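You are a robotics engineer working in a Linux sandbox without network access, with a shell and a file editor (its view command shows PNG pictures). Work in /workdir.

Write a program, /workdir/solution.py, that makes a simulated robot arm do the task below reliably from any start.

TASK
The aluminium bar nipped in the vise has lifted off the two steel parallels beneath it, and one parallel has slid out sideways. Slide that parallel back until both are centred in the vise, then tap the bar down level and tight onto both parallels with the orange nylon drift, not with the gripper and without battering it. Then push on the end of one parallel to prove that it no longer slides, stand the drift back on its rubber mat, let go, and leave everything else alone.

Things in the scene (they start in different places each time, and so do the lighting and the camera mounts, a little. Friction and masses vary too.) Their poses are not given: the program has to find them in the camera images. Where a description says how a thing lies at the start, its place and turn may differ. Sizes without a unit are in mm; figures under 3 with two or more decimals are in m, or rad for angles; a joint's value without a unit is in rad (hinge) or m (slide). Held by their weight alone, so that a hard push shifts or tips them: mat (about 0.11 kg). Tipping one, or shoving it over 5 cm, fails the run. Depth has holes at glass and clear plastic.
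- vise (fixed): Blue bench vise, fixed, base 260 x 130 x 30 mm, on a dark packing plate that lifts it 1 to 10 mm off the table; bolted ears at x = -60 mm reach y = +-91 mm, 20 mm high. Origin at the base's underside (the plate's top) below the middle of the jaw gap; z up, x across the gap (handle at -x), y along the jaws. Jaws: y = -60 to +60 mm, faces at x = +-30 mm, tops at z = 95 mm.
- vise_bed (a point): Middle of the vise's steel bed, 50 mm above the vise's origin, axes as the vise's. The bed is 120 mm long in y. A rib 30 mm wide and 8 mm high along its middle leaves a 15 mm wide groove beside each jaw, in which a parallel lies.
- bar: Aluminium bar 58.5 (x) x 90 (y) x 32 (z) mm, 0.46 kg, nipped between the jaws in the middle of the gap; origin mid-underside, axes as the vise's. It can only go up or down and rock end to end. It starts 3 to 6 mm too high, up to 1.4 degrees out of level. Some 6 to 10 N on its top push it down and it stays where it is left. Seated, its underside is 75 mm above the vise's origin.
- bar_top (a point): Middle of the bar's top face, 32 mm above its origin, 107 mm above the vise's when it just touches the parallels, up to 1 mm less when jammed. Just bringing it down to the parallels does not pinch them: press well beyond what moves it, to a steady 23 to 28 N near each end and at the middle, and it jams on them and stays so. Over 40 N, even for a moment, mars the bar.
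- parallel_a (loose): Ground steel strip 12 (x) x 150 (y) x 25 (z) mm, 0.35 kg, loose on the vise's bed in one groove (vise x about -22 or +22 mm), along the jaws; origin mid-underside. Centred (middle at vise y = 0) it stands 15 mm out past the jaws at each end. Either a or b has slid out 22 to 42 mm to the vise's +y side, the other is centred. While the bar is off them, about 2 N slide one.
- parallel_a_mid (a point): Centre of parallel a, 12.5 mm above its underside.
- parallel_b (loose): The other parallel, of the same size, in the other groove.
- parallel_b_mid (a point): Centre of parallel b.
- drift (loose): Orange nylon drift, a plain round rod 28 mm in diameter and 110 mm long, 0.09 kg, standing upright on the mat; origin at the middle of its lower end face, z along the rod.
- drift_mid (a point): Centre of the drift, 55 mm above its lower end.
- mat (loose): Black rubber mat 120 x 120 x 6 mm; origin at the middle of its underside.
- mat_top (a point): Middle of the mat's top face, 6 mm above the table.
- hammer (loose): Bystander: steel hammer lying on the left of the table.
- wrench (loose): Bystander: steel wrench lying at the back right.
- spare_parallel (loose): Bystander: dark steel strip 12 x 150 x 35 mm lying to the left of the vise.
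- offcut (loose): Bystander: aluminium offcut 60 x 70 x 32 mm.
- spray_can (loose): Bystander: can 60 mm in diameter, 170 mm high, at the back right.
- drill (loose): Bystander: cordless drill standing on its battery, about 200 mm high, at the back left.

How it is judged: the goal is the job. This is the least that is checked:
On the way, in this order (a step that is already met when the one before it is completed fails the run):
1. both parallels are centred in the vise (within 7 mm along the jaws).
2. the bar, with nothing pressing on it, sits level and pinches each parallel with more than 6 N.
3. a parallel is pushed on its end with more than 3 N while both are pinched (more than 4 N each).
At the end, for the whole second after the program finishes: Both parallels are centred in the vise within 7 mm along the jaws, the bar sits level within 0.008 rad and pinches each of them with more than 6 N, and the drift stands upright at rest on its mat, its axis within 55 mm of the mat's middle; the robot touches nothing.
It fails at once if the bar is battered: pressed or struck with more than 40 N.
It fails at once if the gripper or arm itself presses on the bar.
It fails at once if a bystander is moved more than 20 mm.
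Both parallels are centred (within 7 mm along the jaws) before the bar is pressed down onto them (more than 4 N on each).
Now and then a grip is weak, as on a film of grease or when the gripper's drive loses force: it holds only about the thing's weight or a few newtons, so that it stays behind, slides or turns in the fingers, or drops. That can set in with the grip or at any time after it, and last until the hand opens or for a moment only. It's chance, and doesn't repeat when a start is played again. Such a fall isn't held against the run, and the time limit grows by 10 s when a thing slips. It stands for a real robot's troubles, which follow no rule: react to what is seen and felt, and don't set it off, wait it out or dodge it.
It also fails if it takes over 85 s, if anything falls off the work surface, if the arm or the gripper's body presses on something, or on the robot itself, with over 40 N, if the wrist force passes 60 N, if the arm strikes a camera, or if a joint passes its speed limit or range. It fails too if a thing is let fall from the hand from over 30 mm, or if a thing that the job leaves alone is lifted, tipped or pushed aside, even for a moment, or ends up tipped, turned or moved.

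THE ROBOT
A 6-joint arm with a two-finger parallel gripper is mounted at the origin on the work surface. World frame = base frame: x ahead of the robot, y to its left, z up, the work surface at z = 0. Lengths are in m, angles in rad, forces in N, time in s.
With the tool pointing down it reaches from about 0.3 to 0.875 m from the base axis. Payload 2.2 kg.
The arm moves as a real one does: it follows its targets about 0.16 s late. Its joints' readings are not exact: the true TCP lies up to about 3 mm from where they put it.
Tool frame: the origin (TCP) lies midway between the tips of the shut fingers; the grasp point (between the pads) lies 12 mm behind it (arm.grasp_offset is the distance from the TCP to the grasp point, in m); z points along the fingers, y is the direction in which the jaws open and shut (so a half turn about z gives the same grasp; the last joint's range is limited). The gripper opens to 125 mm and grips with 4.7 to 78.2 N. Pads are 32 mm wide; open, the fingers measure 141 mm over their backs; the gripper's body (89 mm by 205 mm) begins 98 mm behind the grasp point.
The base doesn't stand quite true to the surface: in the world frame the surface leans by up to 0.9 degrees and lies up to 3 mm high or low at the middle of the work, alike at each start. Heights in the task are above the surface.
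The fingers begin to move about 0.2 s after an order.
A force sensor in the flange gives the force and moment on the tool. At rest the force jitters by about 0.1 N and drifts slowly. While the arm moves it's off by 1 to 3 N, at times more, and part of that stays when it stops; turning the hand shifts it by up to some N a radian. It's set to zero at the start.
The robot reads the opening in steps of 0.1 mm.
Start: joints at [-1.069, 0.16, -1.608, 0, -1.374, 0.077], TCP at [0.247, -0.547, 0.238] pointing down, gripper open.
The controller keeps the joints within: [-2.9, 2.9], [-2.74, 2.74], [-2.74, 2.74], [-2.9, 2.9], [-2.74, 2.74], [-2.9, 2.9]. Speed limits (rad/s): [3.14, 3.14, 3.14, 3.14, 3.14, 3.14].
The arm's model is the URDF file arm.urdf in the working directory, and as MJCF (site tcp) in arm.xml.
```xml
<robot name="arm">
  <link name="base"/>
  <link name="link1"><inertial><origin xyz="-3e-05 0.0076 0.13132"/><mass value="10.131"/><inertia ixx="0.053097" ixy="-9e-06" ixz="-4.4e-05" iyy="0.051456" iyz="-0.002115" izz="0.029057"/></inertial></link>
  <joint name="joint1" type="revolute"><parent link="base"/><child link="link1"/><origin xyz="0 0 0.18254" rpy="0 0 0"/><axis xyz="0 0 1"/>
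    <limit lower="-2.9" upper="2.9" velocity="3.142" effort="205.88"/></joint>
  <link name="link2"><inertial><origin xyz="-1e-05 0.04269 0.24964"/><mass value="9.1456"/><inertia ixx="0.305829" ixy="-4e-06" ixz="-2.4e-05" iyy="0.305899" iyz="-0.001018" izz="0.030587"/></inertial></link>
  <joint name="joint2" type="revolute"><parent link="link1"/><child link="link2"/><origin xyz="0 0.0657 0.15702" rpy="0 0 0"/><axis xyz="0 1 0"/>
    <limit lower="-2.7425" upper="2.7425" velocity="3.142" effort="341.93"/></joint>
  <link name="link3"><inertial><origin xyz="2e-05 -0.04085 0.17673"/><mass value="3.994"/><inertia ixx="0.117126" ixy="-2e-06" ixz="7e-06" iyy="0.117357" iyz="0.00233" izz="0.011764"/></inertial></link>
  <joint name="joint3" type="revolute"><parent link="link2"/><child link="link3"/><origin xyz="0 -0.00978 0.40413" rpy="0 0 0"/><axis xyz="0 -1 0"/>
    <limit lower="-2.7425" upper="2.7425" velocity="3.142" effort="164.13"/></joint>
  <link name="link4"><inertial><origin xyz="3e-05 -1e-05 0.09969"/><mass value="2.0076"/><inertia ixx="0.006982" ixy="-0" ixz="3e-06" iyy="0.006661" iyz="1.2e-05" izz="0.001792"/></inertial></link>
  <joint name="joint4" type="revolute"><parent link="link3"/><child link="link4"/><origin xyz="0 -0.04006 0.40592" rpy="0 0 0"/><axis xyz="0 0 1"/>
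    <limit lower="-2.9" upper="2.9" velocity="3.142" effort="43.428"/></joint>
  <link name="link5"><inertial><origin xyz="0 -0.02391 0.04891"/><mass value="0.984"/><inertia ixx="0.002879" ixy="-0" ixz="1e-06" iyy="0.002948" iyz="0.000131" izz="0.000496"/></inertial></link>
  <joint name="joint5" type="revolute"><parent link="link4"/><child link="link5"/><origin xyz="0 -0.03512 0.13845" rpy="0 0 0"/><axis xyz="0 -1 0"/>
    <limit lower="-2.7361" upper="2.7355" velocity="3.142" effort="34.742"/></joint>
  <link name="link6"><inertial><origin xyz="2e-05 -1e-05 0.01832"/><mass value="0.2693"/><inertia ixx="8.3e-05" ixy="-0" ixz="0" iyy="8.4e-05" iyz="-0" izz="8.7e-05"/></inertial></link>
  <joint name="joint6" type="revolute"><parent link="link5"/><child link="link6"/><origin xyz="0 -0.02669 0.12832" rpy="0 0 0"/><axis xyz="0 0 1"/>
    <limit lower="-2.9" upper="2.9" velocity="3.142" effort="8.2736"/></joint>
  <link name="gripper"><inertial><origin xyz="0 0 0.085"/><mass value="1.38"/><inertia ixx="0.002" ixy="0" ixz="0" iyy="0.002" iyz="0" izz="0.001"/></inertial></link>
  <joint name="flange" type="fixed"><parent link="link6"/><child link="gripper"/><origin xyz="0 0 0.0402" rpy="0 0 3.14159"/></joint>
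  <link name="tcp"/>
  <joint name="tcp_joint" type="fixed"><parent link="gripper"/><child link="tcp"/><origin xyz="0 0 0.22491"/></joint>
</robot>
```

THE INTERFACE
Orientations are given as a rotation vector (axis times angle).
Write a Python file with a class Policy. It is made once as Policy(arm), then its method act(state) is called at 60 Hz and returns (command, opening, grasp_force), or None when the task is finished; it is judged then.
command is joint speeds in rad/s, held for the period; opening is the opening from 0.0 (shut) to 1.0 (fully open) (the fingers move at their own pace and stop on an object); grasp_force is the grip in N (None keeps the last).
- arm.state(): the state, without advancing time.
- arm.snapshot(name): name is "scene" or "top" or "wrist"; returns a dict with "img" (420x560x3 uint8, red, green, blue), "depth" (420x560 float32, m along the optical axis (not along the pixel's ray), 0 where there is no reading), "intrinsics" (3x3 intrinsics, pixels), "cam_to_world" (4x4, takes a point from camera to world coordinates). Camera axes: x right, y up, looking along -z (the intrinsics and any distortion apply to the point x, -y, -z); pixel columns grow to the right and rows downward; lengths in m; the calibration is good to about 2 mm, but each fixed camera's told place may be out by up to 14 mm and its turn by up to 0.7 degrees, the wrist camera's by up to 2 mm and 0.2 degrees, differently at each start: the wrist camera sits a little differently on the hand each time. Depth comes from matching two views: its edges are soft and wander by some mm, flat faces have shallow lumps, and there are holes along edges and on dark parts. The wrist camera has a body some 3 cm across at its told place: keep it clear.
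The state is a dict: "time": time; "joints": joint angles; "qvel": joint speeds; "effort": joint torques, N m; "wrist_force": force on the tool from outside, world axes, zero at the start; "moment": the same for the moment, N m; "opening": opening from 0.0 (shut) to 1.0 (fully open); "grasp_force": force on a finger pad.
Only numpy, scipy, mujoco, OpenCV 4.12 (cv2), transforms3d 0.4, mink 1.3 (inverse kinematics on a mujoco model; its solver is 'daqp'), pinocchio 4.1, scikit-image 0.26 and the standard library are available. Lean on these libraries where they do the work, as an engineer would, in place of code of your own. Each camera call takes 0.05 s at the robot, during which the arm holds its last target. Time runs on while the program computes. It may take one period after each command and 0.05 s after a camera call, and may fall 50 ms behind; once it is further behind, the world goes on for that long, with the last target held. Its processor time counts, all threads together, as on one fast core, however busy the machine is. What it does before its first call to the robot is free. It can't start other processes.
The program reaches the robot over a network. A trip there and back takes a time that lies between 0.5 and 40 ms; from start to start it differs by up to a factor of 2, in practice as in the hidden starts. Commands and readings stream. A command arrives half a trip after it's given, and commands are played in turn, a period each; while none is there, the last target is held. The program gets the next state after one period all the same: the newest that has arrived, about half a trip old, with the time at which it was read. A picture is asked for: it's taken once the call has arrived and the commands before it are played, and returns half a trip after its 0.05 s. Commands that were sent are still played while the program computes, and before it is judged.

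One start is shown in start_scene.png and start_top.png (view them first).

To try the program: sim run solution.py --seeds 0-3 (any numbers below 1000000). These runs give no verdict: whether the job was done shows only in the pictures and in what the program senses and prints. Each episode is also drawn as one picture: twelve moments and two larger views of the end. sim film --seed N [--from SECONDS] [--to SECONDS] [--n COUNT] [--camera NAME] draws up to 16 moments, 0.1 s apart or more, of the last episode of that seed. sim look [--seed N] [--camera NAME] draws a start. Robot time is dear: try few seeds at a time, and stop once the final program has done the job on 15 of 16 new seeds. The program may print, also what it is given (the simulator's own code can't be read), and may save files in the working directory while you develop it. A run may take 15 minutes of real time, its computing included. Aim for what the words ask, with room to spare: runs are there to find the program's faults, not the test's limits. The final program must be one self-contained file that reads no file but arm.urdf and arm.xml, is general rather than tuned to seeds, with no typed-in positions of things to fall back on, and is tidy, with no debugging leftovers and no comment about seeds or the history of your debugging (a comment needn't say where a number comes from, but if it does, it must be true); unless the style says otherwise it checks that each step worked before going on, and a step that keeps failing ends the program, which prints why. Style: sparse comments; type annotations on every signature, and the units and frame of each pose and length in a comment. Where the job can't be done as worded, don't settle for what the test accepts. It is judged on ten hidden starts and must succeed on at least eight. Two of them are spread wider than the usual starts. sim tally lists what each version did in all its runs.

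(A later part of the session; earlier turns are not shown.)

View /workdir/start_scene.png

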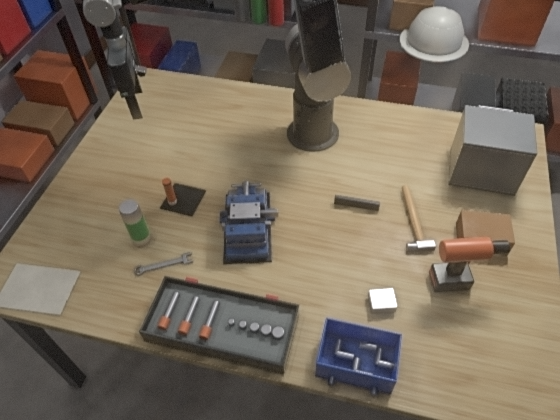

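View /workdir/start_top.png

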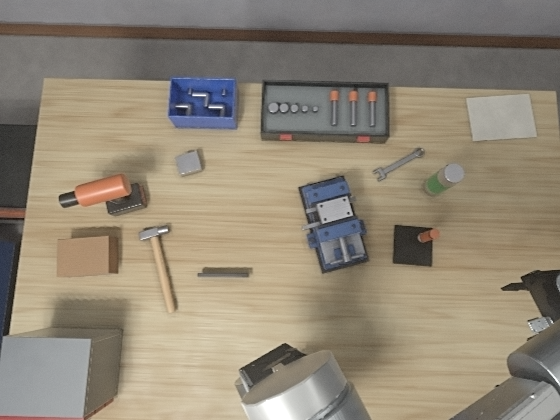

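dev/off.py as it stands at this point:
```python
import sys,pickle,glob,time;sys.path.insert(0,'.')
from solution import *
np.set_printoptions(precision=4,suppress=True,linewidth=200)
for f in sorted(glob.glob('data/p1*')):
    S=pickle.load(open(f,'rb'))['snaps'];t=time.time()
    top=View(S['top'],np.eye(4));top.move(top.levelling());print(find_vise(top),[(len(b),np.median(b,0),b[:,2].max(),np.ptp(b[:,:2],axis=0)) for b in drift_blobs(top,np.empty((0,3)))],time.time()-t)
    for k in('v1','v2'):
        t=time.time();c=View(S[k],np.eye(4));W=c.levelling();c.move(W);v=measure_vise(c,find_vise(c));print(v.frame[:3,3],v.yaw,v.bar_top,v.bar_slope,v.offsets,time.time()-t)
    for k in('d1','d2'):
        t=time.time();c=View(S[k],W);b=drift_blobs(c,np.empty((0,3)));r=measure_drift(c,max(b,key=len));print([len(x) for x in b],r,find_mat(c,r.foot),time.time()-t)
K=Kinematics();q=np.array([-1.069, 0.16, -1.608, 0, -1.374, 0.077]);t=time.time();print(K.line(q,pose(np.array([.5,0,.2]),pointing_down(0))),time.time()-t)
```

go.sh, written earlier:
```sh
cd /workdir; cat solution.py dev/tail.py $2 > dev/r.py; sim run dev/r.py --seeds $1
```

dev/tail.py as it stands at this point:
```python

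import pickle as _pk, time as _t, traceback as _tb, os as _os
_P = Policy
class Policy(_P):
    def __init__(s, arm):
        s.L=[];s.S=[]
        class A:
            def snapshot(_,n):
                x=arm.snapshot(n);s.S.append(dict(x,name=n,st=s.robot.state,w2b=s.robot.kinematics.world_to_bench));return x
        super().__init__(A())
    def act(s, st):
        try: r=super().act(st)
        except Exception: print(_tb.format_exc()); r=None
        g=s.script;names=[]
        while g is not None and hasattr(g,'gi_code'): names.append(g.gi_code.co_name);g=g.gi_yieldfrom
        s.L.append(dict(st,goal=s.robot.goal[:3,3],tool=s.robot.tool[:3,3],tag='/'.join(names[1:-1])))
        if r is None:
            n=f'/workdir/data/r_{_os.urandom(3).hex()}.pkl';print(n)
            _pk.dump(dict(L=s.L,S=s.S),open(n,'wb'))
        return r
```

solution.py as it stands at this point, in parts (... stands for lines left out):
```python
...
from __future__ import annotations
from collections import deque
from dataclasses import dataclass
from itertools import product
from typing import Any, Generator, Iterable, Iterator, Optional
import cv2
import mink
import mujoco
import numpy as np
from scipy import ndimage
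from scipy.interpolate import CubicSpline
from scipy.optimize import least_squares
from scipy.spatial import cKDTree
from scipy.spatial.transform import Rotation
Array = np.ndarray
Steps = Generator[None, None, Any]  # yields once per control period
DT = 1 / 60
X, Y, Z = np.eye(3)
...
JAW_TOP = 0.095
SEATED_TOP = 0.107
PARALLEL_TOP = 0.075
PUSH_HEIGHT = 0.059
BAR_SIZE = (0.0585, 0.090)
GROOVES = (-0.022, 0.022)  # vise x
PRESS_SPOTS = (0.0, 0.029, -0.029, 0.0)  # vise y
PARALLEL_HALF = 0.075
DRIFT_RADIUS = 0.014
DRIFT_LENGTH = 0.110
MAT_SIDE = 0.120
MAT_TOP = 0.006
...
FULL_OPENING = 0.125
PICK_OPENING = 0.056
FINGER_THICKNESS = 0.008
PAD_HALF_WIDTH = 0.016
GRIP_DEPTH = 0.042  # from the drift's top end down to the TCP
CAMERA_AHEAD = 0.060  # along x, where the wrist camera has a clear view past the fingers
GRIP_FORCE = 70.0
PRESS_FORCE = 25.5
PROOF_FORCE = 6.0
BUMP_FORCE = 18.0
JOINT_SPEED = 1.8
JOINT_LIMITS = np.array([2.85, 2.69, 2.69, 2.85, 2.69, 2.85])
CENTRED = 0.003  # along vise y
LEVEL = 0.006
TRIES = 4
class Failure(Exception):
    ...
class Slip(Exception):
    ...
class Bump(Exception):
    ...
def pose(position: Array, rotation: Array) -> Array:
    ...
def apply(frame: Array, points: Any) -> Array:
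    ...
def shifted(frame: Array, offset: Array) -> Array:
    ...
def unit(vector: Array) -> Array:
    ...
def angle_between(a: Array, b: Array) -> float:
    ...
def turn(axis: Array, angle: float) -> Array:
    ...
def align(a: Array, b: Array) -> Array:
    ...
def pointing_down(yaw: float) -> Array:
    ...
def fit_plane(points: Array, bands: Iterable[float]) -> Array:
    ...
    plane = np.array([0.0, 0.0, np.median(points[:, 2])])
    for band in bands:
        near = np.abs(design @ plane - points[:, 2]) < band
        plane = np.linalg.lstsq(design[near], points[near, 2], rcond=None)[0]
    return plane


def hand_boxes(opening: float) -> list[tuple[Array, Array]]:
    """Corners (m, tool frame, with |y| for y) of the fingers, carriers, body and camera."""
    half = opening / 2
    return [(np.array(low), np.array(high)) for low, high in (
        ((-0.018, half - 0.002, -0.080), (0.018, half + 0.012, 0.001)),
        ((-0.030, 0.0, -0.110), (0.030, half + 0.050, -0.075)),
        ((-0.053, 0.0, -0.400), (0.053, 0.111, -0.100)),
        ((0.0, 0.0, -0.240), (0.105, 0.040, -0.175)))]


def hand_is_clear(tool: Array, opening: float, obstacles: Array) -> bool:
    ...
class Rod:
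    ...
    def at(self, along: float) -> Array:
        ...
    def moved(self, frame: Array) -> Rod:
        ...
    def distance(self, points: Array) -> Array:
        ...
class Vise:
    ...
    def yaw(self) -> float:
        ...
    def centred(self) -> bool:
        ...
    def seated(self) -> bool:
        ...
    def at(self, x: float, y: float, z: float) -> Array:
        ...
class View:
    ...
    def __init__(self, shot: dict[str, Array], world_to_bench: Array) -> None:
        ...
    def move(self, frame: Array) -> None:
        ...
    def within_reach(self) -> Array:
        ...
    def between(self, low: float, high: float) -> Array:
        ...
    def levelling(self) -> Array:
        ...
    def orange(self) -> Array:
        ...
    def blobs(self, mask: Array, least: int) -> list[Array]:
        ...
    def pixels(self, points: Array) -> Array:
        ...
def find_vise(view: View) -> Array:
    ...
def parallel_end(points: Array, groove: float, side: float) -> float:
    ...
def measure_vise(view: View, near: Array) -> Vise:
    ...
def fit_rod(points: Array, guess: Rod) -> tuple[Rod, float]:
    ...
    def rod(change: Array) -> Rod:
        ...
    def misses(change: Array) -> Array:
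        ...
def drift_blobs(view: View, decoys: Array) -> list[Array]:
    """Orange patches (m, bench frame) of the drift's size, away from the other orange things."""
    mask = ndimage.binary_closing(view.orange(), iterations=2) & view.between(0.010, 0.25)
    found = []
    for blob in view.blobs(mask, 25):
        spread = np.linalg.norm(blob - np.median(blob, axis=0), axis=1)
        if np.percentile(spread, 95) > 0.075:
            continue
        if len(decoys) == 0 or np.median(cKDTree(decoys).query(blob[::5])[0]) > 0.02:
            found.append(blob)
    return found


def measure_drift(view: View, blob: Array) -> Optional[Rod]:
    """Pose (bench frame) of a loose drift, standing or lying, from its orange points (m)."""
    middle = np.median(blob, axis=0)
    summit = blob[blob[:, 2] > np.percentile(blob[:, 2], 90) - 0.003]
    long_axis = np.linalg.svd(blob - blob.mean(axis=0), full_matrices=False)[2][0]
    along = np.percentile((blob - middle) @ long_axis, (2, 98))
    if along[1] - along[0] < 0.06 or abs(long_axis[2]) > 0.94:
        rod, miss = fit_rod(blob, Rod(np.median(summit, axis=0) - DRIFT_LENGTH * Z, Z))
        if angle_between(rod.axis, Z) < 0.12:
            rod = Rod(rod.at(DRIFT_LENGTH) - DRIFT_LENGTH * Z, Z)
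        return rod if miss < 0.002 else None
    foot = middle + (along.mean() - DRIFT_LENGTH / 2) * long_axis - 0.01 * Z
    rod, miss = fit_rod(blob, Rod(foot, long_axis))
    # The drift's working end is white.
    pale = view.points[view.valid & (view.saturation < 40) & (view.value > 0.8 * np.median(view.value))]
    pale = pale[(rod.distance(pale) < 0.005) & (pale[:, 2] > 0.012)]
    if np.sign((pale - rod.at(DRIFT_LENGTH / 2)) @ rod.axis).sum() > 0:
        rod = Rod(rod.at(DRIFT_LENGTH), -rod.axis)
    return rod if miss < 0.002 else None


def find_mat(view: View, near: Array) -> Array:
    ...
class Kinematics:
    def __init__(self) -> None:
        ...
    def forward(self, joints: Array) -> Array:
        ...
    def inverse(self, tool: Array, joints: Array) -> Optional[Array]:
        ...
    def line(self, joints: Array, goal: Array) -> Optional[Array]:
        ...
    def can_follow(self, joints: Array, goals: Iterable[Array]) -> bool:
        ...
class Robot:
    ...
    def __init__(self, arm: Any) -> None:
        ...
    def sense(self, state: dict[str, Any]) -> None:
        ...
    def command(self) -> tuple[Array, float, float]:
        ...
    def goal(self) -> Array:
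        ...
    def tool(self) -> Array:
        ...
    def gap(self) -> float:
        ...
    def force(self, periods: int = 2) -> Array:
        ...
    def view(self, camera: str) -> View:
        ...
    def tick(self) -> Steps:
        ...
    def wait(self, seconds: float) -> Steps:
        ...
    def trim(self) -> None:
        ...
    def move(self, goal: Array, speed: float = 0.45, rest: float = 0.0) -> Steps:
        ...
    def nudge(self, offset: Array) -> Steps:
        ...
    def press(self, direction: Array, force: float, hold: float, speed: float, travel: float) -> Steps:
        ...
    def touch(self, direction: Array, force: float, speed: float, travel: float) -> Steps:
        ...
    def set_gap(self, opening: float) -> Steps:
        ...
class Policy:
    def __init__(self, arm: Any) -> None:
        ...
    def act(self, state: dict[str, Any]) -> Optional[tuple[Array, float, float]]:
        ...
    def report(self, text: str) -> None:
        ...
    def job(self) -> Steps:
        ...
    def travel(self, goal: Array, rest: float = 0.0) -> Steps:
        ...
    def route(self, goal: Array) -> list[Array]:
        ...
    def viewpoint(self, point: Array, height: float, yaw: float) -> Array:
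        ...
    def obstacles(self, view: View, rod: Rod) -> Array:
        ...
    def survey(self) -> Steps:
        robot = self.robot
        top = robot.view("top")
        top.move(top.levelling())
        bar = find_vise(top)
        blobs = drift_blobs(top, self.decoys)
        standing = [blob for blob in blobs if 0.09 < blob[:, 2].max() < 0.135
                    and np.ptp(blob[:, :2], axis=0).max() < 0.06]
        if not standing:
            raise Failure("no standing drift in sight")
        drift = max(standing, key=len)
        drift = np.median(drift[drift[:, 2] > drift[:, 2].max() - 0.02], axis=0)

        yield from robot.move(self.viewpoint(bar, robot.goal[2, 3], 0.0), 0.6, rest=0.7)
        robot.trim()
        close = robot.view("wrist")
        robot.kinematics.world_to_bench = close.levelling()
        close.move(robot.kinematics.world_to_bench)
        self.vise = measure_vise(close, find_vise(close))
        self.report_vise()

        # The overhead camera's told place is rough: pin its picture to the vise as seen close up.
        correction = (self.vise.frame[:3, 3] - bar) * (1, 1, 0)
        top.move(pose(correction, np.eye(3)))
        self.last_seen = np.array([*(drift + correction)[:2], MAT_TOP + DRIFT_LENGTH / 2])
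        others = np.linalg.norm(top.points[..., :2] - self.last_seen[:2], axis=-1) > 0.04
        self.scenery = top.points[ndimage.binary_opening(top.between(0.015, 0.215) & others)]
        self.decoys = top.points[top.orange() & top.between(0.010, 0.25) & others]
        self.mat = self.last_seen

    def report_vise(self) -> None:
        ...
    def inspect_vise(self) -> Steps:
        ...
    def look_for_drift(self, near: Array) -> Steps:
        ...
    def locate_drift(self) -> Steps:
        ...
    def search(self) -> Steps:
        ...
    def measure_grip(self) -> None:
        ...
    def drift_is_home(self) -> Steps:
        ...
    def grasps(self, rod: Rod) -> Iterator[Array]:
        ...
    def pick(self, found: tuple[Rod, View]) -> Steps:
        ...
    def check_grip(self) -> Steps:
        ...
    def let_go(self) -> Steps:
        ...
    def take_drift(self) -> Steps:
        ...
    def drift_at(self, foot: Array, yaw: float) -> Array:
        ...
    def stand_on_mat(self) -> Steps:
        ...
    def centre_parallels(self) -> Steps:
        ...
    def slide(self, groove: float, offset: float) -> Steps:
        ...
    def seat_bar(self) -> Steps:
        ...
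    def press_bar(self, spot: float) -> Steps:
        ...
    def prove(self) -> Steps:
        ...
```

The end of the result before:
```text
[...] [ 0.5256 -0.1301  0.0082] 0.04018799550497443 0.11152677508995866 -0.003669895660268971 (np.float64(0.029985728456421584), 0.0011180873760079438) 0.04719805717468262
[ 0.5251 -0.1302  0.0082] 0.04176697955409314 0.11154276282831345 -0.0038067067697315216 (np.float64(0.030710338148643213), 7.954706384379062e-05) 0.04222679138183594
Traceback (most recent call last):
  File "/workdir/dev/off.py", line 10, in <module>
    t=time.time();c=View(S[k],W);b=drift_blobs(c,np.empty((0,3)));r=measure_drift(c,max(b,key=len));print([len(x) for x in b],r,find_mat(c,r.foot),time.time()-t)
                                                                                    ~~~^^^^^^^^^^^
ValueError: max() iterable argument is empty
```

```bash
cd /workdir; python - <<'E'
s=open('solution.py').read()
s=s.replace('''        spread = np.linalg.norm(blob - np.median(blob, axis=0), axis=1)
        if np.percentile(spread, 95) > 0.075:
            continue
''','''        spread = blob @ principal_axes(blob).T
        length, width, _ = np.ptp(np.percentile(spread, (3, 97), axis=0), axis=0)
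        if length > DRIFT_LENGTH + 0.02 or width > 2 * DRIFT_RADIUS + 0.02:
            continue
''')
s=s.replace("np.linalg.svd(blob - blob.mean(axis=0), full_matrices=False)[2][0]","principal_axes(blob)[0]")
s=s.replace('''def hand_boxes(''','''def principal_axes(points: Array) -> Array:
    """Directions of the points' spread as rows, the longest first."""
    return np.linalg.svd(points - points.mean(axis=0), full_matrices=False)[2]


def hand_boxes(''')
s=s.replace('''        standing = [blob for blob in blobs if 0.09 < blob[:, 2].max() < 0.135
                    and np.ptp(blob[:, :2], axis=0).max() < 0.06]
''','''        standing = [blob for blob in blobs if 0.085 < blob[:, 2].max() < 0.14]
''')
open('solution.py','w').write(s)
E
OMP_NUM_THREADS=1 python dev/off.py
```

```text
[ 0.5235 -0.1436  0.1183] [(38, array([ 0.8852, -0.1216,  0.0557]), np.float64(0.060732356431464886), array([0.0229, 0.0164])), (32, array([ 0.8851, -0.1811,  0.0561]), np.float64(0.05996214103323277), array([0.0266, 0.0155])), (40, array([ 0.8851, -0.24  ,  0.0575]), np.float64(0.0639479178794699), array([0.0279, 0.0221])), (54, array([0.7497, 0.0341, 0.033 ]), np.float64(0.05673445099305182), array([0.0119, 0.0539])), (51, array([ 0.751 , -0.219 ,  0.0274]), np.float64(0.05771392347400873), array([0.0126, 0.0549])), (145, array([ 0.5042, -0.2996,  0.0947]), np.float64(0.12101498837522161), array([0.0311, 0.0536]))] 0.03432035446166992
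[ 0.5256 -0.1301  0.0082] 0.04018799550497443 0.11152677508995866 -0.003669895660268971 (np.float64(0.029985728456421584), 0.0011180873760079438) 0.04209566116333008
[ 0.5251 -0.1302  0.0082] 0.04176697955409314 0.11154276282831345 -0.0038067067697315216 (np.float64(0.030710338148643213), 7.954706384379062e-05) 0.0381922721862793
[695] Rod(foot=array([ 0.4972, -0.2916,  0.0072]), axis=array([ 0.1272, -0.0206,  0.9917])) [ 0.4993 -0.3105  0.006 ] 0.03161048889160156
[1233] Rod(foot=array([ 0.5082, -0.293 ,  0.0064]), axis=array([0., 0., 1.])) [ 0.4982 -0.3113  0.006 ] 0.03060150146484375
[0.5435 0.0429 0.1133] [(50, array([ 0.8766, -0.2095,  0.0516]), np.float64(0.0600501244539413), array([0.0311, 0.0207])), (55, array([ 0.8769, -0.0894,  0.0515]), np.float64(0.05944660224177915), array([0.0294, 0.0244])), (48, array([ 0.8744, -0.1484,  0.0562]), np.float64(0.06060120421450281), array([0.0258, 0.0195])), (57, array([ 0.7354, -0.183 ,  0.0396]), np.float64(0.059787140074854216), array([0.0106, 0.045 ])), (49, array([0.734 , 0.061 , 0.0423]), np.float64(0.06047794762323259), array([0.0104, 0.0415])), (176, array([ 0.5065, -0.2326,  0.0783]), np.float64(0.11447724965154829), array([0.0519, 0.0511])), (56, array([0.3756, 0.5641, 0.0463]), np.float64(0.06573870626373249), array([0.0418, 0.0094]))] 0.027701616287231445
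[0.5554 0.0317 0.0024] 0.2718083128344806 0.11162690551386786 -0.008792681190214868 (np.float64(0.030398188169617202), 0.00020252759397169223) 0.036422014236450195
[0.5552 0.0303 0.0024] 0.26728666477768964 0.11164332327730699 -0.00918464619353318 (np.float64(0.03007574673247354), 0.00017589370850215613) 0.040203094482421875
[726] Rod(foot=array([ 0.5082, -0.2617,  0.0092]), axis=array([0.1265, 0.1354, 0.9827])) [ 0.5372 -0.2642  0.006 ] 0.03553605079650879
[1355] Rod(foot=array([ 0.5197, -0.2486,  0.0076]), axis=array([0., 0., 1.])) [ 0.5355 -0.2633  0.006 ] 0.027150630950927734
[ 0.5996 -0.0473  0.1179] [(46, array([ 0.8948, -0.1083,  0.0549]), np.float64(0.0610990590487534), array([0.0234, 0.0236])), (46, array([ 0.8956, -0.1669,  0.0511]), np.float64(0.06006422814662393), array([0.0258, 0.0244])), (44, array([ 0.8947, -0.2254,  0.0546]), np.float64(0.06052021965816114), array([0.0266, 0.0228])), (67, array([0.7541, 0.0401, 0.0416]), np.float64(0.061585576120498364), array([0.0133, 0.0478])), (61, array([ 0.754 , -0.201 ,  0.0451]), np.float64(0.06125510962717694), array([0.0108, 0.0513])), (182, array([ 0.5873, -0.295 ,  0.0781]), np.float64(0.11783836611372797), array([0.0452, 0.0567])), (28, array([0.3674, 0.5448, 0.0426]), np.float64(0.061077841643043876), array([0.0231, 0.0028]))] 0.03412318229675293
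[ 0.5907 -0.0452  0.0078] -0.2600783199446859 0.11035641911839877 -0.004109328224111364 (np.float64(0.03625812317431197), 7.0169460581887e-05) 0.03551197052001953
[ 0.5905 -0.0457  0.0078] -0.25745164416154065 0.1103329225670148 -0.0026758299645933403 (np.float64(0.03653321324338968), -0.0006397177112828084) 0.037085533142089844
[138, 35, 690] Rod(foot=array([ 0.5715, -0.3053,  0.007 ]), axis=array([0.1204, 0.0487, 0.9915])) [ 0.5717 -0.3366  0.006 ] 0.03531622886657715
[298, 1305] Rod(foot=array([ 0.5814, -0.3012,  0.0056]), axis=array([0., 0., 1.])) [ 0.57   -0.3362  0.006 ] 0.028902530670166016
[[-1.069   0.16   -1.608   0.     -1.374   0.077 ]
 [-1.0164  0.1029 -1.6753  0.     -1.3638  0.058 ]
 [-0.9595  0.0494 -1.7364  0.     -1.3562  0.0432]
 [-0.8984 -0.0004 -1.7916  0.     -1.3507  0.0327]
 [-0.8329 -0.0458 -1.8408  0.     -1.347   0.0266]
 [-0.7631 -0.0864 -1.8838  0.     -1.3444  0.0247]
 [-0.6894 -0.1214 -1.9206  0.     -1.3426  0.0269]
 [-0.6121 -0.1501 -1.9508  0.0001 -1.3411  0.0326]
 [-0.5319 -0.1718 -1.9745  0.0001 -1.3391  0.0411]
 [-0.4498 -0.186  -1.9912  0.0001 -1.3365  0.0515]
 [-0.3668 -0.1921 -2.001   0.0001 -1.3328  0.0629]
 [-0.284  -0.1899 -2.0037  0.0001 -1.3279  0.0741]
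 [-0.2026 -0.1795 -1.9993  0.     -1.3219  0.0839]
 [-0.1235 -0.161  -1.9878  0.     -1.3149  0.0914]
 [-0.0476 -0.1351 -1.9693  0.     -1.3074  0.0957]
 [ 0.0244 -0.1023 -1.9441  0.     -1.2998  0.096 ]
 [ 0.092  -0.0633 -1.9122  0.     -1.2927  0.092 ]] 0.0038993358612060547
```

```bash
cd /workdir; python - <<'E'
s=open('solution.py').read()
a=s.index("    middle = np.median(blob, axis=0)\n    summit");b=s.index("    foot = middle + (along")
s=s[:a]+'''    summit = blob[np.abs(blob[:, 2] - np.percentile(blob[:, 2], 90)) < 0.002]
    centre, size, _ = cv2.minAreaRect(summit[:, :2].astype(np.float32))
    if summit[0, 2] > DRIFT_LENGTH - 0.005 and np.abs(np.subtract(size, 2 * DRIFT_RADIUS)).max() < 0.007:
        return Rod(np.array([*centre, np.median(summit[:, 2]) - DRIFT_LENGTH]), Z)
    middle, long_axis = np.median(blob, axis=0), principal_axes(blob)[0]
    along = np.percentile((blob - middle) @ long_axis, (2, 98))
'''+s[b:]
open('solution.py','w').write(s)
E
OMP_NUM_THREADS=1 python dev/off.py | grep Rod; sh dev/go.sh 1
```

```text
[695] Rod(foot=array([ 0.5104, -0.2933,  0.0064]), axis=array([0., 0., 1.])) [ 0.4984 -0.3112  0.006 ] 0.02289104461669922
[1233] Rod(foot=array([ 0.5095, -0.2929,  0.0064]), axis=array([0., 0., 1.])) [ 0.4975 -0.3108  0.006 ] 0.023300647735595703
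[726] Rod(foot=array([ 0.5212, -0.2484,  0.0076]), axis=array([0., 0., 1.])) [ 0.537  -0.2631  0.006 ] 0.027407169342041016
[1355] Rod(foot=array([ 0.5201, -0.2489,  0.0076]), axis=array([0., 0., 1.])) [ 0.5359 -0.2636  0.006 ] 0.02574896812438965
[138, 35, 690] Rod(foot=array([ 0.5834, -0.3008,  0.0063]), axis=array([0., 0., 1.])) [ 0.5703 -0.3367  0.006 ] 0.024746179580688477
[298, 1305] Rod(foot=array([ 0.5826, -0.3001,  0.0057]), axis=array([0., 0., 1.])) [ 0.5704 -0.3378  0.006 ] 0.02387070655822754
seed 1: stopped at 105.01 s: out of time (105.01 s)
  peaks (forces smoothed over 0.04 s; joint_speed as a share of its limit): {'wrist_N': 24.1, 'joint_speed': 0.52}
  printed:
      2.7 s: parallels +28.4 and -0.7 mm off centre, bar +4.6 mm high, slope -0.0124
      8.4 s: parallels +1.6 and -0.3 mm off centre, bar +4.6 mm high, slope -0.0063
     12.6 s: held [ 0.1 -1.3 69.6] [-0.01   0.004 -1.   ] was [-0.4  0.4 68.3] gap 27.7
     14.8 s: held [-0.9 -0.1 73.6] [-0.004 -0.009 -1.   ] was [ 0.1 -1.3 69.6] gap 27.0
     23.4 s: pressed at +0 mm [ 1.28079687e+00 -2.34495420e-02  1.06440612e+02]
     31.9 s: pressed at +29 mm [  1.06533302  29.1068405  106.29240783]
     41.0 s: pressed at -29 mm [  0.95276464 -29.12347651 106.45397393]
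     49.2 s: pressed at +0 mm [  1.0140058    0.22151761 106.4707272 ]
     50.8 s: parallels +2.5 and +1.5 mm off centre, bar -0.4 mm high, slope +0.0054
     62.5 s: parallels +1.3 and +0.2 mm off centre, bar -0.4 mm high, slope +0.0031
     62.5 s: proof: resisted False stayed True
     71.0 s: held [ 3.  -0.4 69.7] [-0.045 -0.011 -0.999] was [-0.4  0.4 68.3] gap 27.0
     73.4 s: parallels +1.5 and -0.3 mm off centre, bar -0.3 mm high, slope +0.0019
     84.6 s: parallels +1.6 and +0.9 mm off centre, bar -0.3 mm high, slope +0.0009
     84.6 s: proof: resisted False stayed True
     93.0 s: held [-0.8  0.4 68.1] [-0.005 -0.017 -1.   ] was [-0.4  0.6 68.3] gap 27.1
     95.3 s: parallels +2.0 and -0.2 mm off centre, bar -0.4 mm high, slope +0.0048
seed 1 drawn, picture: /workdir/pics/film_7_1.png
1 run
```

```bash
cd /workdir; sed -i 's/        if r is None:/        if st["time"]>TMAX: r=None\n        if r is None:/; s/^_P = Policy/_P = Policy;TMAX=84/' dev/tail.py; echo "TMAX=64" > dev/x.py; sh dev/go.sh 2 dev/x.py
```

View /workdir/pics/film_7_1.png

```text
seed 2: ran (65.4 s, 0.09 s of it while the program computed)
  peaks (forces smoothed over 0.04 s; joint_speed as a share of its limit): {'wrist_N': 24.37, 'joint_speed': 0.39}
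  printed:
      2.5 s: parallels +36.4 and -0.2 mm off centre, bar +3.4 mm high, slope -0.0038
      8.6 s: parallels +0.3 and +0.6 mm off centre, bar +3.4 mm high, slope -0.0042
     12.7 s: held [-0.4  1.1 69.1] [-0.008 -0.008 -1.   ] was [-0.4  0.3 68.4] gap 27.0
     14.9 s: held [ 0.6  3.8 69.1] [-0.02  -0.033 -0.999] was [-0.4  1.1 69.1] gap 27.0
     24.6 s: the drift gave way under pressure
     28.2 s: held [ 0.3  2.7 69.1] [-0.017 -0.031 -0.999] was [-0.4  0.4 68.3] gap 27.0
     36.5 s: pressed at +0 mm [  1.42828847   0.54623669 105.72076042]
     45.1 s: pressed at +29 mm [  0.94759975  29.57258977 105.59068016]
     54.3 s: pressed at -29 mm [  0.9512714  -28.77258353 105.67929164]
     62.8 s: pressed at +0 mm [  0.89612103   0.53029476 105.72266923]
    /workdir/data/r_c84f63.pkl
seed 2 drawn, picture: /workdir/pics/film_8_2.png
1 run
```

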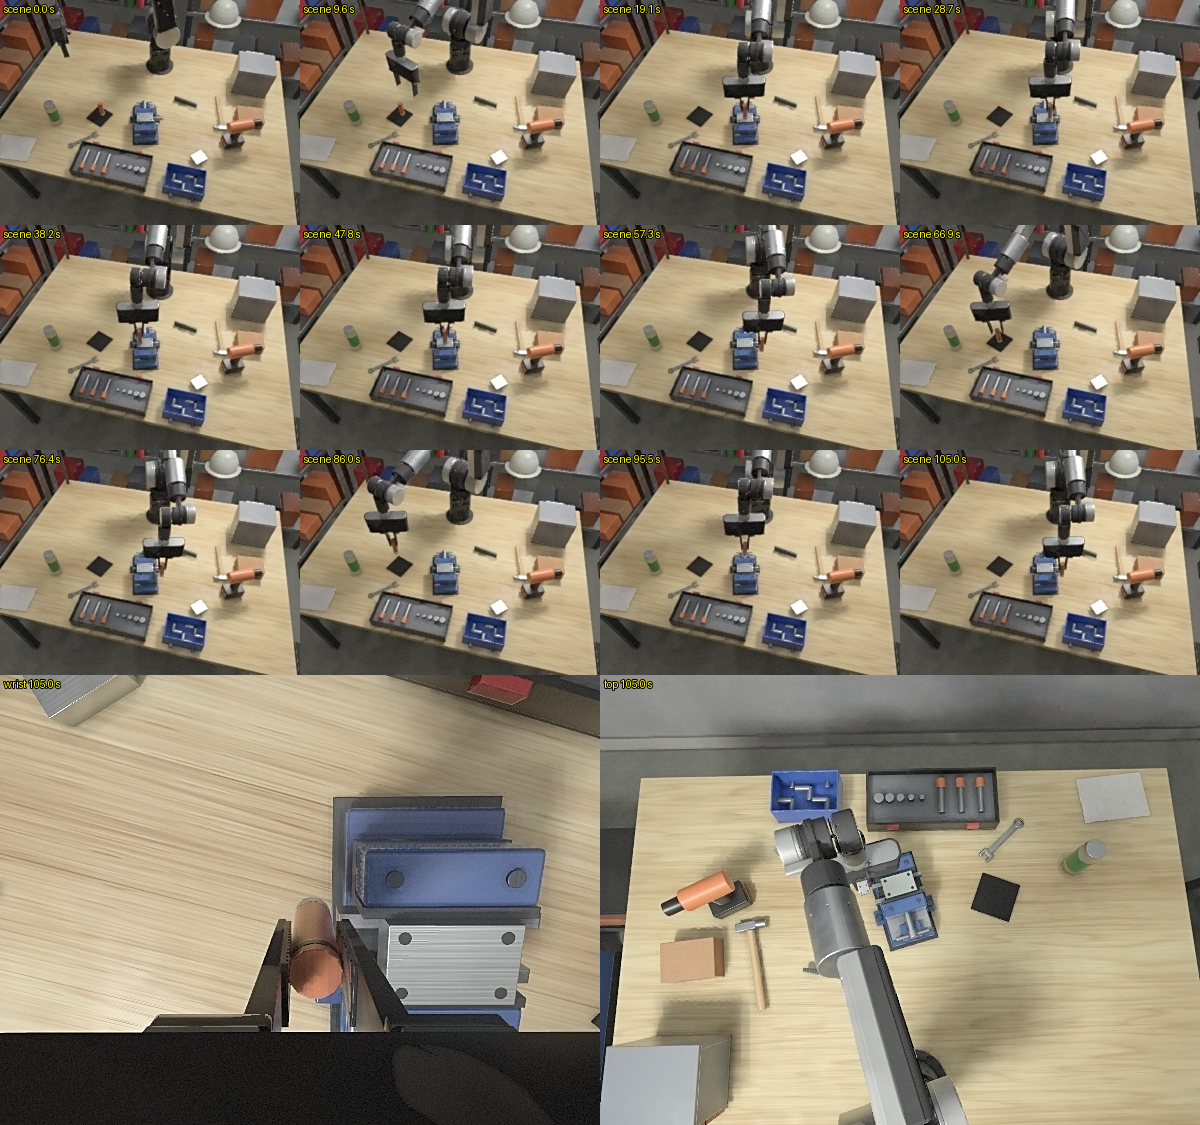

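```bash
cd /workdir; cat > dev/tr.py <<'E'
import pickle,sys,numpy as np
np.set_printoptions(precision=2,suppress=True,linewidth=200,floatmode='fixed')
L=pickle.load(open(sys.argv[1],'rb'))['L'];a,b,n=float(sys.argv[2]),float(sys.argv[3]),int(sys.argv[4])
for l in [l for l in L if a<=l['time']<=b][::n]:print('%.2f'%l['time'],l['goal']*1e3,(l['tool']-l['goal'])*1e3,l['wrist_force'],'%.1f %.1f'%(l['opening']*125,l['grasp_force']),l['tag'][-30:])
E
python dev/tr.py data/r_c84f63.pkl 4.5 7.5 12; echo; python dev/tr.py data/r_c84f63.pkl 14.5 25 15; echo;  python dev/tr.py data/r_c84f63.pkl 36 46 12
```

```text
4.50 [601.55  83.48  66.78] [-0.69  0.38  0.44] [-0.46  2.15  0.41] 0.5 0.0 ntre_parallels/slide/move/wait
4.70 [601.55  83.48  66.78] [0.31 0.51 0.34] [-0.10  1.06  0.76] 0.5 0.0 ntre_parallels/slide/move/wait
4.90 [600.32  78.65  66.78] [ 1.13  4.15 -0.25] [0.34 1.37 0.16] 0.5 0.0 re_parallels/slide/touch/nudge
5.10 [599.09  73.82  66.78] [ 0.85  4.17 -0.50] [ 0.71  1.02 -0.74] 0.5 0.0 re_parallels/slide/touch/nudge
5.30 [597.86  68.99  66.78] [ 0.99  4.35 -0.18] [-0.11  2.56 -1.11] 0.5 0.3 re_parallels/slide/touch/nudge
5.50 [596.63  64.16  66.78] [ 1.04  4.37 -0.06] [-0.69  1.97 -0.62] 0.5 0.3 re_parallels/slide/touch/nudge
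5.70 [595.40  59.33  66.78] [ 1.05  4.38 -0.03] [ 0.61  2.01 -0.18] 0.5 0.3 re_parallels/slide/touch/nudge
5.90 [594.17  54.50  66.78] [ 1.05  4.35 -0.02] [ 0.16  1.90 -0.32] 0.5 0.3 re_parallels/slide/touch/nudge
6.10 [592.94  49.68  66.77] [1.07 4.37 0.00] [ 0.09  2.53 -0.74] 0.5 0.3 re_parallels/slide/touch/nudge
6.30 [591.71  44.85  66.77] [1.10 4.37 0.02] [ 1.18  1.53 -0.78] 0.5 0.3 re_parallels/slide/touch/nudge
6.50 [590.58  40.42  66.77] [1.01 3.95 0.02] [-0.18  1.60 -0.57] 0.5 0.3 re_parallels/slide/touch/nudge
6.70 [590.58  40.42  66.77] [0.16 0.62 0.03] [ 0.33  2.11 -0.29] 0.5 0.3 re_parallels/slide/touch/nudge
6.90 [592.48  47.90  66.77] [-1.75 -6.95  0.01] [ 0.20  1.94 -0.18] 0.5 0.3 centre_parallels/slide/move
7.10 [592.55  48.17  81.76] [ -0.49  -1.46 -15.00] [ 0.26  1.19 -0.60] 0.5 0.0 llels/inspect_vise/travel/move
7.30 [592.55  48.17 129.46] [ -2.13  -0.75 -38.90] [ 0.57  0.84 -0.45] 0.5 0.0 llels/inspect_vise/travel/move
7.50 [592.05  47.50 138.77] [ 3.51  0.79 -5.18] [0.83 1.25 1.84] 0.5 0.0 llels/inspect_vise/travel/move

14.51 [591.57 -45.18 208.30] [-0.67 -4.88  0.90] [-0.29  2.42 -1.69] 27.0 70.0 seat_bar/press_bar/travel/move
14.76 [591.57 -45.18 199.02] [ 0.85 -0.02  5.37] [ 0.20  1.35 -0.04] 27.0 70.0 seat_bar/press_bar/travel/wait
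15.06 [591.67 -44.47 193.86] [-0.28 -0.83  5.01] [-0.40  1.30 -0.59] 27.0 70.0 seat_bar/press_bar/move
15.31 [591.72 -44.09 191.12] [-1.59 -0.12 -1.16] [-0.25  1.09 -1.43] 27.0 70.0 seat_bar/press_bar/move/wait
15.56 [591.72 -44.09 191.12] [-0.17  0.43 -0.41] [-0.40  1.35 -0.36] 27.0 70.0 seat_bar/press_bar/move/wait
15.81 [591.72 -44.09 190.29] [0.15 0.52 0.48] [-0.06  1.54 -0.72] 27.0 70.0 seat_bar/press_bar/press/nudge
16.06 [591.72 -44.09 189.33] [0.79 0.29 1.45] [-0.42  1.54 -0.16] 27.0 70.0 seat_bar/press_bar/press/nudge
16.31 [591.72 -44.09 188.37] [1.03 0.29 1.51] [ 0.11  1.43 -0.01] 27.0 70.0 seat_bar/press_bar/press/nudge
16.56 [591.72 -44.09 187.39] [0.32 0.31 0.77] [ 0.24  1.03 -0.60] 27.0 70.0 seat_bar/press_bar/press/nudge
16.81 [591.72 -44.09 186.42] [0.19 0.32 0.65] [ 0.17  0.76 -0.88] 27.0 70.0 seat_bar/press_bar/press/nudge
17.06 [591.72 -44.09 185.47] [0.27 0.32 1.02] [-0.26  0.92  1.36] 27.0 70.0 seat_bar/press_bar/press/nudge
17.31 [591.72 -44.09 184.67] [0.41 0.29 1.73] [-1.58  1.59  6.60] 27.0 70.0 seat_bar/press_bar/press/nudge
17.56 [591.72 -44.09 183.97] [0.42 0.29 1.75] [-1.43  1.66  6.79] 27.0 70.0 seat_bar/press_bar/press/nudge
17.81 [591.72 -44.09 183.28] [0.38 0.28 1.71] [-1.57  1.73  6.84] 27.0 70.0 seat_bar/press_bar/press/nudge
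18.06 [591.72 -44.09 182.59] [0.40 0.29 1.73] [-1.66  1.66  6.88] 27.0 70.0 seat_bar/press_bar/press/nudge
18.31 [591.72 -44.09 181.91] [0.38 0.27 1.71] [-1.26  2.09  7.43] 27.0 70.0 seat_bar/press_bar/press/nudge
18.56 [591.72 -44.09 181.24] [0.39 0.29 1.75] [-1.71  1.99  7.44] 27.0 70.0 seat_bar/press_bar/press/nudge
18.81 [591.72 -44.09 180.62] [0.48 0.27 2.28] [-2.13  2.07  9.66] 27.0 70.0 seat_bar/press_bar/press/nudge
19.06 [591.72 -44.09 180.07] [0.51 0.27 2.72] [-2.77  2.48 11.52] 27.0 70.0 seat_bar/press_bar/press/nudge
19.31 [591.72 -44.09 179.59] [0.55 0.28 3.12] [-3.03  2.62 13.17] 27.0 70.0 seat_bar/press_bar/press/nudge
19.56 [591.72 -44.09 179.16] [0.60 0.25 3.49] [-3.42  2.74 14.47] 27.0 70.0 seat_bar/press_bar/press/nudge
19.81 [591.72 -44.09 178.79] [0.63 0.22 3.83] [-3.87  2.90 15.86] 27.0 70.0 seat_bar/press_bar/press/nudge
20.06 [591.72 -44.09 178.47] [0.70 0.23 4.15] [-4.03  2.85 17.14] 27.0 70.0 seat_bar/press_bar/press/nudge
20.31 [591.72 -44.09 178.18] [0.72 0.21 4.40] [-4.29  2.79 18.26] 27.0 70.0 seat_bar/press_bar/press/nudge
20.56 [591.72 -44.09 177.93] [0.74 0.21 4.61] [-4.38  2.95 19.15] 27.0 70.0 seat_bar/press_bar/press/nudge
20.81 [591.72 -44.09 177.72] [0.83 0.19 4.80] [-5.00  2.92 19.75] 27.0 70.0 seat_bar/press_bar/press/nudge
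21.06 [591.72 -44.09 177.52] [0.90 0.17 5.01] [-4.87  3.16 20.53] 27.0 70.0 seat_bar/press_bar/press/nudge
21.31 [591.72 -44.09 177.36] [0.96 0.13 5.15] [-4.96  2.85 21.02] 27.0 70.0 seat_bar/press_bar/press/nudge
21.56 [591.72 -44.09 177.21] [0.99 0.15 5.29] [-5.19  2.93 21.50] 27.0 70.0 seat_bar/press_bar/press/nudge
21.81 [591.72 -44.09 177.08] [1.00 0.14 5.42] [-5.24  3.17 21.91] 27.0 70.0 seat_bar/press_bar/press/nudge
22.06 [591.72 -44.09 176.97] [1.06 0.13 5.51] [-5.03  2.68 22.09] 27.0 70.0 seat_bar/press_bar/press/nudge
22.31 [591.72 -44.09 176.87] [1.09 0.14 5.61] [-5.10  2.87 22.78] 27.0 70.0 seat_bar/press_bar/press/nudge
22.56 [591.72 -44.09 176.79] [1.09 0.11 5.68] [-5.37  2.78 23.03] 27.0 70.0 seat_bar/press_bar/press/nudge
22.81 [591.72 -44.09 176.71] [1.09 0.12 5.76] [-5.34  2.79 23.23] 27.0 70.0 seat_bar/press_bar/press/nudge
23.06 [591.72 -44.09 176.65] [1.11 0.14 5.82] [-5.60  2.59 23.68] 27.0 70.0 seat_bar/press_bar/press/nudge
23.31 [591.72 -44.09 176.59] [1.11 0.12 5.85] [-5.48  2.78 23.91] 27.0 70.0 seat_bar/press_bar/press/nudge
23.56 [591.72 -44.09 176.58] [1.19 0.10 5.89] [-5.48  2.41 24.01] 27.0 70.0 /press_bar/let_go/set_gap/wait
23.81 [591.72 -44.09 176.58] [ 0.21  0.72 -0.90] [-0.41  0.77  1.19] 54.6 0.0 /press_bar/let_go/set_gap/wait
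24.06 [591.73 -44.13 177.59] [ 0.13  0.62 -1.88] [0.11 1.04 0.67] 56.0 0.0 seat_bar/press_bar/let_go/move
24.31 [592.19 -45.78 222.24] [ -4.00   2.04 -37.59] [-0.76  0.41 -3.91] 56.0 0.0 seat_bar/press_bar/let_go/move
24.56 [592.50 -46.86 251.52] [  1.21   1.05 -12.22] [ 0.83 -0.71  2.01] 56.0 0.0 seat_bar/press_bar/let_go/move
24.81 [562.19 -43.78 267.40] [ 25.71  -3.52 -15.39] [ 2.47  1.15 -1.97] 59.2 0.0 ift/look_for_drift/travel/move

36.01 [591.51 -45.08 176.53] [1.28 0.18 5.86] [-5.33  3.14 23.47] 27.0 70.0 seat_bar/press_bar/press/nudge
36.21 [591.51 -45.08 176.49] [1.31 0.17 5.90] [-5.47  3.19 23.64] 27.0 70.0 seat_bar/press_bar/press/nudge
36.41 [591.51 -45.08 176.45] [1.33 0.16 5.95] [-5.48  3.12 23.82] 27.0 70.0 seat_bar/press_bar/press/nudge
36.61 [592.60 -44.92 186.32] [ 0.23  0.00 -3.93] [-5.47  3.18 23.77] 27.0 70.0 seat_bar/press_bar/move
36.81 [593.50 -42.02 188.65] [-1.66 -2.77 -5.30] [-0.02  1.51 -1.24] 27.0 70.0 seat_bar/press_bar/move
37.01 [597.48 -24.77 190.23] [ -3.80 -14.76  -2.61] [-0.38  0.88 -1.22] 27.0 70.0 seat_bar/press_bar/move
37.21 [599.25 -17.13 190.93] [-0.90 -4.83 -0.44] [-0.69  1.24 -2.16] 27.0 70.0 seat_bar/press_bar/move
37.41 [599.25 -17.13 190.93] [-0.02  0.29 -0.20] [-0.34  1.00 -0.85] 27.0 70.0 seat_bar/press_bar/move/wait
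37.61 [599.25 -17.13 190.93] [ 0.04  0.29 -0.08] [ 0.08  0.79 -0.77] 27.0 70.0 seat_bar/press_bar/move/wait
37.81 [599.25 -17.13 190.36] [0.10 0.26 0.57] [-0.05  0.81 -0.98] 27.0 70.0 seat_bar/press_bar/press/nudge
38.01 [599.25 -17.13 189.60] [0.02 0.26 0.97] [-0.11  0.76 -0.36] 27.0 70.0 seat_bar/press_bar/press/nudge
38.21 [599.25 -17.13 188.83] [0.52 0.29 1.37] [-0.20  1.12 -1.01] 27.0 70.0 seat_bar/press_bar/press/nudge
38.41 [599.25 -17.13 188.07] [0.48 0.29 1.10] [-0.51  0.65 -0.95] 27.0 70.0 seat_bar/press_bar/press/nudge
38.61 [599.25 -17.13 187.30] [0.21 0.40 0.72] [-0.13  1.16 -0.79] 27.0 70.0 seat_bar/press_bar/press/nudge
38.81 [599.25 -17.13 186.53] [0.16 0.38 0.65] [ 0.26  1.45 -0.94] 27.0 70.0 seat_bar/press_bar/press/nudge
39.01 [599.25 -17.13 185.77] [0.12 0.39 0.59] [ 0.04  1.59 -0.47] 27.0 70.0 seat_bar/press_bar/press/nudge
39.21 [599.25 -17.13 185.01] [0.11 0.40 0.58] [-0.36  1.25 -0.69] 27.0 70.0 seat_bar/press_bar/press/nudge
39.41 [599.25 -17.13 184.24] [0.11 0.40 0.59] [-0.14  0.84 -0.68] 27.0 70.0 seat_bar/press_bar/press/nudge
39.61 [599.25 -17.13 183.47] [0.12 0.40 0.60] [-0.12  0.79 -0.94] 27.0 70.0 seat_bar/press_bar/press/nudge
39.81 [599.25 -17.13 182.70] [0.12 0.40 0.58] [-0.32  1.10 -0.53] 27.0 70.0 seat_bar/press_bar/press/nudge
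40.01 [599.25 -17.13 181.94] [0.10 0.42 0.57] [-0.45  1.05 -0.18] 27.0 70.0 seat_bar/press_bar/press/nudge
40.21 [599.25 -17.13 181.23] [0.26 0.39 1.23] [-1.03  1.01  2.66] 27.0 70.0 seat_bar/press_bar/press/nudge
40.41 [599.25 -17.13 180.64] [0.39 0.40 1.79] [-1.94  1.54  7.23] 27.0 70.0 seat_bar/press_bar/press/nudge
40.61 [599.25 -17.13 180.14] [0.44 0.40 2.23] [-2.57  1.63  9.08] 27.0 70.0 seat_bar/press_bar/press/nudge
40.81 [599.25 -17.13 179.70] [0.47 0.36 2.64] [-2.85  1.92 10.74] 27.0 70.0 seat_bar/press_bar/press/nudge
41.01 [599.25 -17.13 179.31] [0.54 0.36 3.06] [-3.25  1.96 12.57] 27.0 70.0 seat_bar/press_bar/press/nudge
41.21 [599.25 -17.13 178.96] [0.57 0.37 3.38] [-3.64  1.93 13.68] 27.0 70.0 seat_bar/press_bar/press/nudge
41.41 [599.25 -17.13 178.65] [0.60 0.37 3.67] [-3.92  2.12 14.79] 27.0 70.0 seat_bar/press_bar/press/nudge
41.61 [599.25 -17.13 178.37] [0.63 0.37 3.97] [-4.15  2.43 15.76] 27.0 70.0 seat_bar/press_bar/press/nudge
41.81 [599.25 -17.13 178.12] [0.66 0.37 4.20] [-4.22  2.08 16.85] 27.0 70.0 seat_bar/press_bar/press/nudge
42.01 [599.25 -17.13 177.90] [0.66 0.36 4.40] [-4.72  2.31 17.77] 27.0 70.0 seat_bar/press_bar/press/nudge
42.21 [599.25 -17.13 177.70] [0.72 0.35 4.60] [-4.78  2.29 18.58] 27.0 70.0 seat_bar/press_bar/press/nudge
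42.41 [599.25 -17.13 177.53] [0.74 0.34 4.78] [-4.94  2.32 19.49] 27.0 70.0 seat_bar/press_bar/press/nudge
42.61 [599.25 -17.13 177.38] [0.75 0.34 4.88] [-4.97  2.31 19.99] 27.0 70.0 seat_bar/press_bar/press/nudge
42.81 [599.25 -17.13 177.24] [0.76 0.34 5.03] [-5.20  2.49 20.50] 27.0 70.0 seat_bar/press_bar/press/nudge
43.01 [599.25 -17.13 177.13] [0.78 0.33 5.13] [-5.36  2.58 21.05] 27.0 70.0 seat_bar/press_bar/press/nudge
43.21 [599.25 -17.13 177.02] [0.79 0.34 5.24] [-5.45  2.71 21.41] 27.0 70.0 seat_bar/press_bar/press/nudge
43.41 [599.25 -17.13 176.93] [0.80 0.33 5.34] [-5.54  2.63 21.62] 27.0 70.0 seat_bar/press_bar/press/nudge
43.61 [599.25 -17.13 176.84] [0.80 0.35 5.40] [-5.59  2.64 22.11] 27.0 70.0 seat_bar/press_bar/press/nudge
43.81 [599.25 -17.13 176.77] [0.85 0.34 5.50] [-5.49  2.62 22.49] 27.0 70.0 seat_bar/press_bar/press/nudge
44.01 [599.25 -17.13 176.70] [0.88 0.33 5.57] [-5.66  2.53 22.47] 27.0 70.0 seat_bar/press_bar/press/nudge
44.21 [599.25 -17.13 176.64] [0.87 0.31 5.61] [-5.61  2.49 22.64] 27.0 70.0 seat_bar/press_bar/press/nudge
44.41 [599.25 -17.13 176.59] [0.88 0.33 5.65] [-5.94  2.68 23.08] 27.0 70.0 seat_bar/press_bar/press/nudge
44.61 [599.25 -17.13 176.54] [0.88 0.33 5.69] [-5.70  2.32 23.27] 27.0 70.0 seat_bar/press_bar/press/nudge
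44.81 [599.25 -17.13 176.50] [0.89 0.33 5.73] [-5.95  2.73 23.39] 27.0 70.0 seat_bar/press_bar/press/nudge
45.01 [599.25 -17.13 176.46] [0.93 0.32 5.79] [-6.18  2.47 23.51] 27.0 70.0 seat_bar/press_bar/press/nudge
45.21 [600.14 -16.81 187.84] [ 0.03  0.02 -5.59] [-5.80  2.77 22.95] 27.0 70.0 seat_bar/press_bar/move
45.41 [599.72 -18.34 188.34] [-0.60  1.99 -4.54] [-0.79  1.90 -1.28] 27.0 70.0 seat_bar/press_bar/move
45.61 [596.73 -28.60 188.88] [ 2.24 10.69 -1.92] [-0.41  1.22 -1.60] 27.0 70.0 seat_bar/press_bar/move
45.81 [591.51 -46.51 189.80] [ 5.66 15.65  0.15] [-1.30  2.79 -0.71] 27.0 70.0 seat_bar/press_bar/move
```

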